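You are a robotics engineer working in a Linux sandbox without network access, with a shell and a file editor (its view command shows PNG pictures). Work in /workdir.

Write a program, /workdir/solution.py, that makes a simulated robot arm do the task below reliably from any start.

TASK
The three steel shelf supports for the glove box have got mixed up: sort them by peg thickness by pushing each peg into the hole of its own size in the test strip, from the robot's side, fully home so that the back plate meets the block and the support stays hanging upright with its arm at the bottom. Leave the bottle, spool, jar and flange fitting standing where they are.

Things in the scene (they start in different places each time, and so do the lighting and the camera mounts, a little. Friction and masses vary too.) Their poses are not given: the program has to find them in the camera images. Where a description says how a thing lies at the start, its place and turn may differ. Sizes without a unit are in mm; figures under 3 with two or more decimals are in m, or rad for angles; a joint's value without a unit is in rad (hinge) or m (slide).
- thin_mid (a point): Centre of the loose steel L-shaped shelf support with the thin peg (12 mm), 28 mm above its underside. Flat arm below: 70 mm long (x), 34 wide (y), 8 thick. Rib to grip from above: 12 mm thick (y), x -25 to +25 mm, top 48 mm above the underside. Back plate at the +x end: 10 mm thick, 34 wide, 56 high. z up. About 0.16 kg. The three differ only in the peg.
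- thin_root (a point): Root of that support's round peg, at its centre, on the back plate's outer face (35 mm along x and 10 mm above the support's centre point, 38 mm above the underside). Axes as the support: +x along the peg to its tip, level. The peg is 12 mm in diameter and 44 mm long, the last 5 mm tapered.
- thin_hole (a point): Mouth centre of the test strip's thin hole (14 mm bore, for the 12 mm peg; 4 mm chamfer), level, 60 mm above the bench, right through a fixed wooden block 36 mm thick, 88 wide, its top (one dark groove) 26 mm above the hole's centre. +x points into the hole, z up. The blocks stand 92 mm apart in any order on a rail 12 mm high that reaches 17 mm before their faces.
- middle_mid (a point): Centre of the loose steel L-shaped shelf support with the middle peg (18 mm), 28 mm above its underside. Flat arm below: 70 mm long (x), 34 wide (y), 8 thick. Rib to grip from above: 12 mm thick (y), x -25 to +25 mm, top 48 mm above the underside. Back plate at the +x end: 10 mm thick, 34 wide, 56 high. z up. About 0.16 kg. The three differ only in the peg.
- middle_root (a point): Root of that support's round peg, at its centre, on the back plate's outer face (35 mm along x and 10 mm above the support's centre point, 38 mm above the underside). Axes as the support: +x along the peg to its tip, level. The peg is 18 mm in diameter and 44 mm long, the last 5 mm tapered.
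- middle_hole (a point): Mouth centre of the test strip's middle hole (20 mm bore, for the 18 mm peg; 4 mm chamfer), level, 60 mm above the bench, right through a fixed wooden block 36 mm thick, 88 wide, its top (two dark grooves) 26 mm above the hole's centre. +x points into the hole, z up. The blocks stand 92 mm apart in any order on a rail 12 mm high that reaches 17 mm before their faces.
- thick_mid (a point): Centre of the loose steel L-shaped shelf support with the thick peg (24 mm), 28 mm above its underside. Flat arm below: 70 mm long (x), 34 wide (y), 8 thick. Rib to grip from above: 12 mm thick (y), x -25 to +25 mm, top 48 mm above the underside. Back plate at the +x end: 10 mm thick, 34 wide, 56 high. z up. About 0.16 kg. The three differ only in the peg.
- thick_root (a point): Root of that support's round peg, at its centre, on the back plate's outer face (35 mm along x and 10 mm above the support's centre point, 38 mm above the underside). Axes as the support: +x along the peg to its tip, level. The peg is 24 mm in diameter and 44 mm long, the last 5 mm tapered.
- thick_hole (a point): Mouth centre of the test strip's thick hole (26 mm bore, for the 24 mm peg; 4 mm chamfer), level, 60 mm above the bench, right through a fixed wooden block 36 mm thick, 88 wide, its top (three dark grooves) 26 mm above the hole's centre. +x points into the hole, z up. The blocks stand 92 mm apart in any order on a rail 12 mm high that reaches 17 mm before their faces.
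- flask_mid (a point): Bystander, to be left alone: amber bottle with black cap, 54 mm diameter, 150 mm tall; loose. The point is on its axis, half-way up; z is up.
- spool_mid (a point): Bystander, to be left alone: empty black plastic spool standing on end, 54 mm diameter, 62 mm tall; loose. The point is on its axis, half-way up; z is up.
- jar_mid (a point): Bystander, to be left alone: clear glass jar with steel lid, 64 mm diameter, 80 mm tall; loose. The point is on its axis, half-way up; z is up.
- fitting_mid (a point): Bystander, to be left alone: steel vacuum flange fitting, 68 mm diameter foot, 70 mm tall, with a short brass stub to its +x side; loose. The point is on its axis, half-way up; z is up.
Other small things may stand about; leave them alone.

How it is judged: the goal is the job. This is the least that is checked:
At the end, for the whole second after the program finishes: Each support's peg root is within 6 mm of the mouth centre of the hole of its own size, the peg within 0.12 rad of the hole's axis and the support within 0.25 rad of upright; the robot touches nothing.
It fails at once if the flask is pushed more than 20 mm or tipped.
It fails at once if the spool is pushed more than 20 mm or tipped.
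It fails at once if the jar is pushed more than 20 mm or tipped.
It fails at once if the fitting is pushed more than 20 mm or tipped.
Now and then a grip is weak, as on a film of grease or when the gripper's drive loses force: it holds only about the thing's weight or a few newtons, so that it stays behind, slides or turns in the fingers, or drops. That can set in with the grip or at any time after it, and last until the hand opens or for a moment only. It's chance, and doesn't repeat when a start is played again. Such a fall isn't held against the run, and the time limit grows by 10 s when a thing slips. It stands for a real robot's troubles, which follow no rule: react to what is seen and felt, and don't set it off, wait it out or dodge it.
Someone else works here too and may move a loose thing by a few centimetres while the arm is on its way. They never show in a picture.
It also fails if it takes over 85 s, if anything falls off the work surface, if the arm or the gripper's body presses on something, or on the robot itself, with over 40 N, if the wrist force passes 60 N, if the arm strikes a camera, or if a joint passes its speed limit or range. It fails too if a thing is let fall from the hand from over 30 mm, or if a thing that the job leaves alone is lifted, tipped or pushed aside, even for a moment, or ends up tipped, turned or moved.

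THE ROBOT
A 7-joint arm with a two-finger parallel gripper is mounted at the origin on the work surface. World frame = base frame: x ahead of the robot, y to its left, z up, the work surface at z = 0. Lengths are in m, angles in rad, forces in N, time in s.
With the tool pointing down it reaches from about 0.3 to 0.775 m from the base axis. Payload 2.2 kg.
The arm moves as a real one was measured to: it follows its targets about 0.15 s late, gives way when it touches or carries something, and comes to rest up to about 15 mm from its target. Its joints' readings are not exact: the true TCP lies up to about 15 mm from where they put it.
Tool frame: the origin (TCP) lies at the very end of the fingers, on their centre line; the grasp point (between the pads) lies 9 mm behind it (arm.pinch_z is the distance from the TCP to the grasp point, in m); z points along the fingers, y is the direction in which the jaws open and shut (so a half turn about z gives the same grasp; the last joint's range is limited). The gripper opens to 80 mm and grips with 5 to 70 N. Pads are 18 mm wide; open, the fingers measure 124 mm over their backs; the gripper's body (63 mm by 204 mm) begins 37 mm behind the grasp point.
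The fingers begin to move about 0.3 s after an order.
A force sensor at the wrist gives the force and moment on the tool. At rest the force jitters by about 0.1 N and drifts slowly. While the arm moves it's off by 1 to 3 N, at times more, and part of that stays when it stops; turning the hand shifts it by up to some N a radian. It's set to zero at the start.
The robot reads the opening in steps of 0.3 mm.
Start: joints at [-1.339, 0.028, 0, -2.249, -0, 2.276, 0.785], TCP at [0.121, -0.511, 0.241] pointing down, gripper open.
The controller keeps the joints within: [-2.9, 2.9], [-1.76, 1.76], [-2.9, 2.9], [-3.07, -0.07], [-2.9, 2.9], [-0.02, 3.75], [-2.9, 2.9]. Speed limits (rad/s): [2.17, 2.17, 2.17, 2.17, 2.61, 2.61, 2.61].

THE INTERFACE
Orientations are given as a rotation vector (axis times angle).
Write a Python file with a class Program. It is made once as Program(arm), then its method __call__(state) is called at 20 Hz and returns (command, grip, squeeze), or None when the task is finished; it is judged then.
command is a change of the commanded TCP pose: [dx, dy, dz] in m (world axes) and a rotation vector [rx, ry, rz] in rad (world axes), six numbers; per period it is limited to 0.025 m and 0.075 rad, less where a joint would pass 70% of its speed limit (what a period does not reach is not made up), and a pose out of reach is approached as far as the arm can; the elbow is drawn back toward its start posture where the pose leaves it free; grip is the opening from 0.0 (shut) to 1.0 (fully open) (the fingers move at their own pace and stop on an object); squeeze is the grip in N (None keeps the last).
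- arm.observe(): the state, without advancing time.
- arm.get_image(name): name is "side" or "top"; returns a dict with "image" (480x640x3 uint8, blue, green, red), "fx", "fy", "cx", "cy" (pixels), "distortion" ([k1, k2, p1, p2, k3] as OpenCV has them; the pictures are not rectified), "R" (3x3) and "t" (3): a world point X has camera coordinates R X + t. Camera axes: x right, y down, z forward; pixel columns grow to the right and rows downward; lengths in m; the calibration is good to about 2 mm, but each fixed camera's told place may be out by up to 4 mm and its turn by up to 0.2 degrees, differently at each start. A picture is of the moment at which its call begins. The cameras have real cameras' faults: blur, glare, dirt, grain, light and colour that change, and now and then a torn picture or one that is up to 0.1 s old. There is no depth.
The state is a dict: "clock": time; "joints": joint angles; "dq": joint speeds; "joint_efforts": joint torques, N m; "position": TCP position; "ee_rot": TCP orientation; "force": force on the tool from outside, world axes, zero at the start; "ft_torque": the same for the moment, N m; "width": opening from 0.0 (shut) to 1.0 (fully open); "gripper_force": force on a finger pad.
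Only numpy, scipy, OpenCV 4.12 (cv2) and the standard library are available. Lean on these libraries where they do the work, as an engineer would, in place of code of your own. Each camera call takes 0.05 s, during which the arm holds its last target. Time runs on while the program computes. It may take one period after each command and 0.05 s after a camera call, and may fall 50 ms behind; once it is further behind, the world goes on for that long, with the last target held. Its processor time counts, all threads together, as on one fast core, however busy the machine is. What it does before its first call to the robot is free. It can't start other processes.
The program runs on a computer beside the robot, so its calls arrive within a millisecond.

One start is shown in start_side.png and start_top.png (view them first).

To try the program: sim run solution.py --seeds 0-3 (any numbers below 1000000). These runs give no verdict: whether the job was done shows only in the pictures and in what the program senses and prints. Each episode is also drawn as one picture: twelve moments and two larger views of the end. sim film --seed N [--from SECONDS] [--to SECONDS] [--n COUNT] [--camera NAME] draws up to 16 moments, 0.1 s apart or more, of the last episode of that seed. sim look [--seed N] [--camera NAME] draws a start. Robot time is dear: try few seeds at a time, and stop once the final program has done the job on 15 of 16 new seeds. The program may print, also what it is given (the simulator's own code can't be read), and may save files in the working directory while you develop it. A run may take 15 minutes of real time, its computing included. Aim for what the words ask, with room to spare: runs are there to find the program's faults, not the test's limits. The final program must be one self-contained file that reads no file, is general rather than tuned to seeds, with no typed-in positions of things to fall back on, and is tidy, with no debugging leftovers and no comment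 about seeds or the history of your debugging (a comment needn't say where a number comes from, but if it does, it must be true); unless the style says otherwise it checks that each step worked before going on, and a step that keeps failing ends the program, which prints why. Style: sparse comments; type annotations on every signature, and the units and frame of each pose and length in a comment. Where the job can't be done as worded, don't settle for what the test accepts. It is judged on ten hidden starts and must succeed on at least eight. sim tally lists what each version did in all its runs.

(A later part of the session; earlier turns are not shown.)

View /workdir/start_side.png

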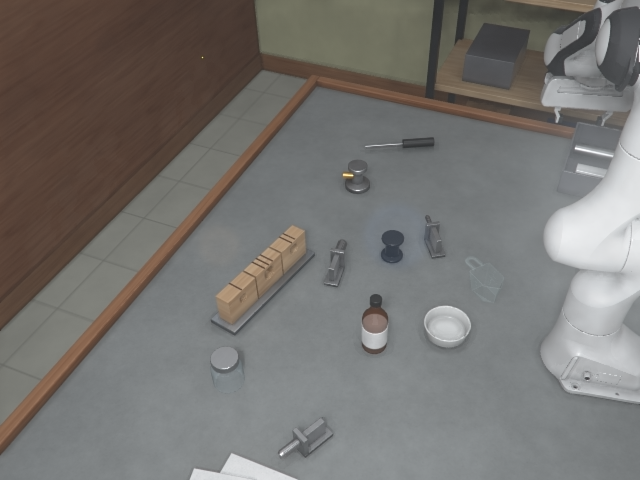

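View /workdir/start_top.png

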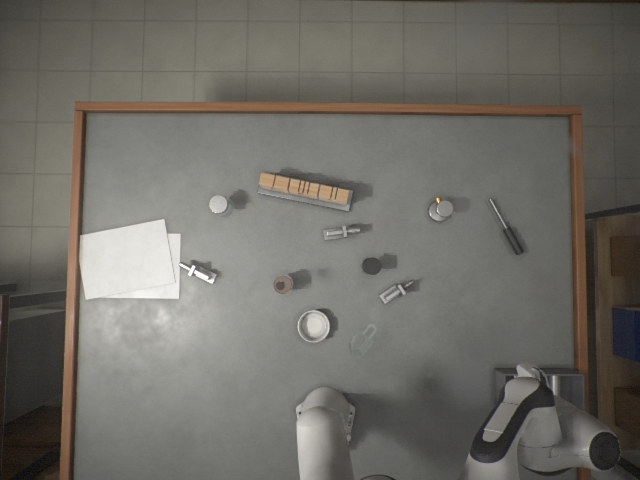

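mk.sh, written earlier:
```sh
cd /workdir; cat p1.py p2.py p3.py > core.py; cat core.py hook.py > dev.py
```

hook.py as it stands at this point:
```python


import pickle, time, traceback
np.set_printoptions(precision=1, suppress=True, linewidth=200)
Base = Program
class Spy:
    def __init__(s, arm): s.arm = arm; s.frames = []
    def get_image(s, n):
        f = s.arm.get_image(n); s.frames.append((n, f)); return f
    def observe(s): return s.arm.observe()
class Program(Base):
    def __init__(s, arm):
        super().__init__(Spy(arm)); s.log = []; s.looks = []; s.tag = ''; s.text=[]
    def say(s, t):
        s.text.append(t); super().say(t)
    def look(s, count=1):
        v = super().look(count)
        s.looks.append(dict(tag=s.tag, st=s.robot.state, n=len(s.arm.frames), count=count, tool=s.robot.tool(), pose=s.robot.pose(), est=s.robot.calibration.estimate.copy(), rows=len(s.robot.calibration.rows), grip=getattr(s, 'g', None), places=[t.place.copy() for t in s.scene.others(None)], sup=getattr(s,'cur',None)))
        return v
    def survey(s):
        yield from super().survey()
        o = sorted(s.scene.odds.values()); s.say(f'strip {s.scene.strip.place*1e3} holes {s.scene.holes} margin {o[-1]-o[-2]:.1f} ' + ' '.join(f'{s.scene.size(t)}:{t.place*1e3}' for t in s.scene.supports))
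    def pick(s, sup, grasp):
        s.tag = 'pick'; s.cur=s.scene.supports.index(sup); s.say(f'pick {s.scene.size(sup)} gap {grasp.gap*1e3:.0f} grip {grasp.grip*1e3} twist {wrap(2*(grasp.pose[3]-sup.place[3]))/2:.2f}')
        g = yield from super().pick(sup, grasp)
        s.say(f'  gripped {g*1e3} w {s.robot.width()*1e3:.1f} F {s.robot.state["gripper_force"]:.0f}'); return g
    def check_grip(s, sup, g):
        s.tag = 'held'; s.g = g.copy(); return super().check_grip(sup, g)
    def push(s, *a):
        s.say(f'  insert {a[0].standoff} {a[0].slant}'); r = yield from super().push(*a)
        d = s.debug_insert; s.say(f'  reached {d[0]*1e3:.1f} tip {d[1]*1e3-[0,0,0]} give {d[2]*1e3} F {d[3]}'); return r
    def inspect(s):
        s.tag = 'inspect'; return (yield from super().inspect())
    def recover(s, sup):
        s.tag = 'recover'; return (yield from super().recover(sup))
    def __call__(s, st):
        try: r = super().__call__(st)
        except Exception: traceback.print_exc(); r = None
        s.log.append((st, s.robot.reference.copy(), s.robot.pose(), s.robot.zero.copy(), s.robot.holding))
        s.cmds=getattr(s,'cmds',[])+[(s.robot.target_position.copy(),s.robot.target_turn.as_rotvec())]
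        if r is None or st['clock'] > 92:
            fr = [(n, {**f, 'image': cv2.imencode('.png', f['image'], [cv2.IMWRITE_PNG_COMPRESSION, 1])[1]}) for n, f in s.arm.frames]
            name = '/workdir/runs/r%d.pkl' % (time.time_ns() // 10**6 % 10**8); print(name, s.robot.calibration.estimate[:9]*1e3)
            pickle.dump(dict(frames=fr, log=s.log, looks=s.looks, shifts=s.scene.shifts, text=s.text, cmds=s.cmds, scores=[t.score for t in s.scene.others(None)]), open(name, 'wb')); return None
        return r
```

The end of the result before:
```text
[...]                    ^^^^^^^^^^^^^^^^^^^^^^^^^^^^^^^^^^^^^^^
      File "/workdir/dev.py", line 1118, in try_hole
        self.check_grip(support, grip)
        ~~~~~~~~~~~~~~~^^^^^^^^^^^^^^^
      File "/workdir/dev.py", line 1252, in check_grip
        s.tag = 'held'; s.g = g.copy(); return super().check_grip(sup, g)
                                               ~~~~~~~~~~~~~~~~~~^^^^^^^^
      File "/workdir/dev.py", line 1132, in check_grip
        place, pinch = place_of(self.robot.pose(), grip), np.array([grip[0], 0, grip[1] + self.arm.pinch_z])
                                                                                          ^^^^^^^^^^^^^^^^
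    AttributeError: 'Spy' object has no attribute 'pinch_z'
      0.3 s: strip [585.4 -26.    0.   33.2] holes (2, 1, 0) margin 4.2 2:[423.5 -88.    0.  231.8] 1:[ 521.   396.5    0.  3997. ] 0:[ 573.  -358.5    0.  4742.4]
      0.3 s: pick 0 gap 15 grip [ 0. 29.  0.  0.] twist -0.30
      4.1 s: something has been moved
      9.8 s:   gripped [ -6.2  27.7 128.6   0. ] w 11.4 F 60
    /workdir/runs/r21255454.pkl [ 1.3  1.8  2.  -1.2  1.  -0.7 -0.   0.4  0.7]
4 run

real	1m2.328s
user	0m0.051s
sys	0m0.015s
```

```bash
cd /workdir; sed -i 's/s.arm = arm; s.frames = \[\]/s.arm = arm; s.frames = []; s.pinch_z = arm.pinch_z/' hook.py; sh mk.sh; mv runs/* old/; time sim run dev.py --seeds 0-3 | grep -v drawn
```

```text
seed 0: ran (90.92 s, 15.37 s of it while the program computed)
  peaks (forces smoothed over 0.04 s; joint_speed as a share of its limit): {'wrist_N': 17.45, 'joint_speed': 0.66}
  printed:
      0.3 s: strip [ 668.7   90.6    0.  -191.8] holes (1, 0, 2) margin 3.1 1:[ 548.  -250.5    0.  3615.2] 2:[ 466.  434.    0. 3917.] 0:[ 523.5  -45.     0.  5467.8]
      0.3 s: pick 0 gap 22 grip [-7. 29.  0.  0.] twist -0.30
     11.0 s:   gripped [-6.9 26.9  0.6  0. ] w 11.4 F 60
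     15.1 s:   held 0.06 best 0.14 [16.  0. -1.] 0.10
     15.1 s: the thin support: it has shifted in the fingers
     18.4 s:   found [ 593.   107.5    0.  6081.4] 0.42 was 0.35; hung 40.0 0.13
     18.4 s: pick 0 gap 25 grip [ 7. 29.  0.  0.] twist 0.00
     24.4 s:   gripped [ 6.7 30.5 -2.6  0. ] w 11.4 F 60
     25.0 s: the thin support: it slipped out of the fingers
     26.8 s:   found [ 593.5  111.     0.  6081.4] 0.42 was 0.35; hung 40.0 0.15
     26.8 s: pick 0 gap 25 grip [ 7. 29.  0.  0.] twist 0.00
     32.9 s:   gripped [ 7.2 29.1  0.5  0. ] w 11.4 F 60
     36.2 s:   held 0.41 best 0.40 [ 2.  0. -3.] 0.00
     36.2 s:   insert 0.01 0.0
     39.1 s:   reached 45.3 tip [-0.5 -2.5 -0.1] give [-0.1 -0.6  2.6] F [-15.2   1.4   5.4]
     40.4 s: the thin support is home
     40.4 s: pick 1 gap 21 grip [  -7.    29.     0.  3141.6] twist -0.60
     45.8 s:   gripped [  -8.9   29.7   -3.8 3141.6] w 11.4 F 60
     52.1 s:   held 0.13 best 0.22 [12.  0. -3.] 0.00
     52.1 s: the middle support: it has shifted in the fingers
     55.0 s:   found [ 572.    18.5    0.  6101.4] 0.41 was 0.39; hung 40.0 0.08
     55.0 s: pick 1 gap 18 grip [  -7.    34.   130.  3141.6] twist 0.00
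     61.3 s:   gripped [  -6.1   33.6  130.6 3141.6] w 11.4 F 60
     64.1 s:   held 0.30 best 0.29 [ 1.  0. -2.] 0.00
     64.1 s:   insert 0.01 0.0
     67.0 s:   reached 45.0 tip [-0.3 -1.6  0.7] give [-0.1 -0.4  2.9] F [-14.3   3.    5.8]
     68.3 s: the middle support is home
     68.3 s: pick 2 gap 19 grip [   7.    29.     0.  3141.6] twist 0.00
     75.7 s:   gripped [   6.2   28.5   -0.8 3141.6] w 11.4 F 60
     80.8 s:   held 0.45 best 0.44 [ 2.  0. -3.] 0.00
     80.8 s:   insert 0.01 0.0
     84.0 s:   reached 45.2 tip [-0.6 -3.   0.2] give [-0.1 -0.8  3.6] F [-15.3   1.1   5.9]
     85.2 s: the thick support is home
     87.6 s:   the middle support out 2.0 score 0.38 was 0.39
     87.6 s:   the thick support out 3.0 score 0.20 was 0.37
     87.6 s:   the thin support out 2.0 score 0.26 was 0.35
     87.6 s: all three supports hang in their holes
    /workdir/runs/r21494840.pkl [ 2.8  9.5  1.9 -1.2 -0.9 -2.4  0.4 -0.5  2.7]
seed 1: ran (83.66 s, 12.76 s of it while the program computed)
  peaks (forces smoothed over 0.04 s; joint_speed as a share of its limit): {'wrist_N': 19.08, 'joint_speed': 0.59}
  printed:
      0.3 s: strip [613.1  88.3   0.  180.2] holes (0, 2, 1) margin 3.6 1:[ 540.  -370.     0.   301.8] 2:[ 479.5  130.5    0.  6021.4] 0:[ 538.5  362.5    0.  5699.6]
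      0.3 s: pick 0 gap 23 grip [ 7. 29.  0.  0.] twist 0.00
     12.1 s:   gripped [ 7.3 27.5  1.1  0. ] w 11.4 F 60
     16.1 s:   held 0.16 best 0.31 [11.  0.  6.] 0.00
     16.1 s: the thin support: it has shifted in the fingers
     19.5 s:   found [588.  504.5   0.  100. ] 0.12 was 0.36; hung -3.0 0.10
     22.2 s:   found [550.5 -14.    0.  211.8] 0.36 was 0.36; hung 37.0 0.12
     22.2 s: pick 0 gap 25 grip [ 7. 29.  0.  0.] twist 0.00
     28.7 s:   gripped [ 6.6 31.  -0.2  0. ] w 11.4 F 60
     31.4 s:   held 0.36 best 0.36 [-1.  0. -2.] 0.00
     31.4 s:   insert 0.01 0.0
     34.2 s:   reached 43.3 tip [ 0.7 -3.7  1.1] give [ 0.4 -2.   3.2] F [-14.1  -3.5   5.1]
     35.5 s: the thin support is home
     35.5 s: pick 2 gap 19 grip [ 7. 29.  0.  0.] twist 0.00
     41.7 s:   gripped [ 8.4 27.1 -1.9  0. ] w 11.4 F 60
     46.3 s:   held 0.37 best 0.37 [ 2.  0. -2.] 0.00
     46.3 s:   insert 0.01 0.0
     49.2 s:   reached 50.2 tip [ 0.6 -3.5 -0.9] give [ 0.4 -2.   2.7] F [-13.6  -4.3   4.6]
     50.5 s: the thick support is home
     50.5 s: pick 1 gap 19 grip [ 7. 29.  0.  0.] twist 0.00
     56.6 s:   gripped [ 6.6 30.4 -3.2  0. ] w 11.4 F 60
     61.3 s:   held 0.33 best 0.41 [-4.  0. -3.] 0.00
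     61.3 s:   insert 0.01 0.0
     64.2 s:   reached 47.6 tip [ 0.7 -4.1 -0.3] give [ 0.2 -0.9  2.8] F [-13.9  -3.7   5.6]
     65.5 s: the middle support is home
     67.7 s:   the middle support out 4.0 score 0.32 was 0.43
     67.7 s:   the thick support out 6.0 score 0.32 was 0.41
     67.7 s: the thick support does not look home
     67.7 s:   the thin support out 5.0 score 0.36 was 0.36
     69.5 s:   found [576.   84.5   0.  331.8] 0.22 was 0.41; hung 6.0 0.32
     69.5 s: pick 2 gap 18 grip [ 0. 29.  0.  0.] twist 0.00
     77.5 s:   gripped [ 0.7 26.9  1.8  0. ] w 11.8 F 58
     77.5 s:   insert 0.0 0.0
     78.3 s:   reached 40.0 tip [ 0.7 -3.1 -1.1] give [ 0.  -0.2  1.7] F [-12.8  -2.8   4.9]
     79.5 s: the thick support is home
     81.6 s:   the middle support out 5.0 score 0.32 was 0.43
     81.6 s:   the thick support out 5.0 score 0.43 was 0.41
     81.6 s:   the thin support out 5.0 score 0.37 was 0.36
     81.6 s: all three supports hang in their holes
    /workdir/runs/r21504906.pkl [ 6.8 12.9 -5.7  2.  -7.7  0.7 -0.9 -3.3  3.8]
seed 2: ran (87.01 s, 13.66 s of it while the program computed)
  peaks (forces smoothed over 0.04 s; joint_speed as a share of its limit): {'wrist_N': 16.85, 'joint_speed': 0.65}; upsets: ['thin_support was moved 19 mm at 5.9 s']
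  printed:
      0.3 s: strip [ 659.1  -91.2    0.  -164.5] holes (2, 0, 1) margin 4.6 1:[ 486.5 -201.     0.  1369. ] 2:[426.    8.5   0.  -20. ] 0:[ 614.5  283.     0.  1299. ]
      0.3 s: pick 0 gap 25 grip [ 7. 29.  0.  0.] twist 0.00
      6.9 s: something has been moved
     13.0 s:   gripped [ 7.3 28.5  1.   0. ] w 11.4 F 60
     17.9 s:   held 0.25 best 0.25 [-4.  0.  3.] 0.00
     17.9 s:   insert 0.01 0.0
     20.1 s:   reached 9.2 tip [-0.  -0.4 -5.1] give [0. 0. 0.] F [-13.3   1.6  -0.7]
     20.1 s: the thin support does not go in
     22.0 s:   held 0.26 best 0.34 [-7.  0.  5.] -0.20
     22.0 s: the thin support: it has shifted in the fingers
     25.3 s:   found [ 559.5  -72.     0.  6162.3] 0.39 was 0.36; hung 10.0 0.04
     25.3 s: pick 0 gap 25 grip [ 7. 29.  0.  0.] twist 0.00
     30.9 s:   gripped [ 8.4 28.   0.1  0. ] w 11.4 F 60
     31.5 s: the thin support: it slipped out of the fingers
     33.4 s:   found [ 439.   454.5    0.  3151.6] 0.11 was 0.36; hung 9.0 0.03
     35.7 s:   found [ 560.5  -67.5    0.  6192.3] 0.34 was 0.36; hung 12.0 0.06
     35.7 s: pick 0 gap 25 grip [ 7. 29.  0.  0.] twist 0.00
     41.8 s:   gripped [ 6.6 31.1 -1.7  0. ] w 11.4 F 60
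     45.2 s:   held 0.28 best 0.28 [ 2.  0. -4.] 0.00
     45.2 s:   insert 0.01 0.0
     48.0 s:   reached 44.3 tip [-0.3 -1.9  0.1] give [-0.1 -0.6  2. ] F [-14.8   1.7   5.3]
     49.3 s: the thin support is home
     49.3 s: pick 1 gap 16 grip [-14.  34.   0.   0.] twist 0.30
     56.4 s:   gripped [-14.3  32.1   3.5   0. ] w 11.4 F 60
     61.6 s:   held 0.19 best 0.23 [-3.  0. -3.] 0.00
     61.6 s:   insert 0.01 0.0
     64.6 s:   reached 48.7 tip [-0.3 -1.8  0.8] give [-0.  -0.1  2.2] F [-14.8   2.1   5.7]
     65.8 s: the middle support is home
     65.8 s: pick 2 gap 18 grip [ 7. 29.  0.  0.] twist 0.00
     71.8 s:   gripped [ 7.4 27.3 -1.7  0. ] w 11.4 F 60
     76.8 s:   held 0.27 best 0.26 [1. 0. 2.] 0.00
     76.8 s:   insert 0.01 0.0
     80.0 s:   reached 43.4 tip [-0.3 -1.8  1.2] give [-0.2 -1.3  2.6] F [-15.1   1.3   5.4]
     81.2 s: the thick support is home
     83.4 s:   the middle support out 3.0 score 0.36 was 0.36
     83.4 s:   the thick support out 3.0 score 0.19 was 0.36
     83.4 s:   the thin support out 3.0 score 0.24 was 0.36
     83.4 s: all three supports hang in their holes
    /workdir/runs/r21470107.pkl [ 3.8  7.1  3.5 -1.1 -1.7 -0.1 -0.   4.8  2.2]
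seed 3: ran (59.22 s, 8.77 s of it while the program computed)
  peaks (forces smoothed over 0.04 s; joint_speed as a share of its limit): {'wrist_N': 16.59, 'joint_speed': 0.62}; upsets: ['thin_support was moved 25 mm at 4.3 s']
  printed:
      0.3 s: strip [585.4 -26.    0.   33.2] holes (2, 1, 0) margin 4.2 2:[423.5 -88.    0.  231.8] 1:[ 521.   396.5    0.  3997. ] 0:[ 573.  -358.5    0.  4742.4]
      0.3 s: pick 0 gap 15 grip [ 0. 29.  0.  0.] twist -0.30
      5.7 s: something has been moved
     11.4 s:   gripped [ -6.2  27.7 128.6   0. ] w 11.4 F 60
     16.9 s:   held 0.18 best 0.19 [-16.   0.   6.] 0.10
     16.9 s:   insert 0.01 0.0
     20.2 s:   reached 46.7 tip [ 0.  -0.8 -1.5] give [-0.   0.2  1.4] F [-14.3  -0.1   4.3]
     21.5 s: the thin support is home
     21.5 s: pick 1 gap 19 grip [   7.    34.     0.  3141.6] twist 0.00
     28.4 s:   gripped [   6.7   33.2    3.  3141.6] w 11.4 F 60
     33.1 s:   held 0.31 best 0.31 [-5.  0.  7.] 0.00
     33.1 s:   insert 0.006 -0.18
     36.4 s:   reached 46.5 tip [-0.1  0.4 -1.4] give [ 0.  -0.5  1.9] F [-14.5  -1.9   5.1]
     37.7 s: the middle support is home
     37.7 s: pick 2 gap 16 grip [ -14.    34.     0.  3141.6] twist -0.15
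     43.1 s:   gripped [ -14.2   35.7   -5.1 3141.6] w 11.4 F 60
     47.2 s:   held 0.21 best 0.21 [-2.  0. 11.] 0.30
     47.2 s:   insert 0.006 -0.32
     48.7 s:   reached -4.2 tip [-0.3 -0.6 -4. ] give [-0.   0.1  0.3] F [-13.    0.    2.4]
     48.7 s: the thick support does not go in
     50.1 s:   held 0.18 best 0.18 [-5.  0. 10.] 0.30
     50.1 s:   insert 0.006 -0.32
     53.4 s:   reached 41.6 tip [ 0.  -0.1 -2.7] give [ 0.  -0.5  1.2] F [-14.2  -0.1   4.3]
     54.6 s: the thick support is home
     56.2 s:   the thick support out 3.0 score 0.40 was 0.43
     56.2 s:   the middle support out 3.0 score 0.34 was 0.42
     56.2 s:   the thin support out 4.0 score 0.37 was 0.39
     56.2 s: all three supports hang in their holes
    /workdir/runs/r21396425.pkl [ 3.7  6.7  2.5  3.1  0.1  1.3 -0.  -1.  -1.6]
4 run

real	4m3.197s
user	0m0.062s
sys	0m0.021s
```

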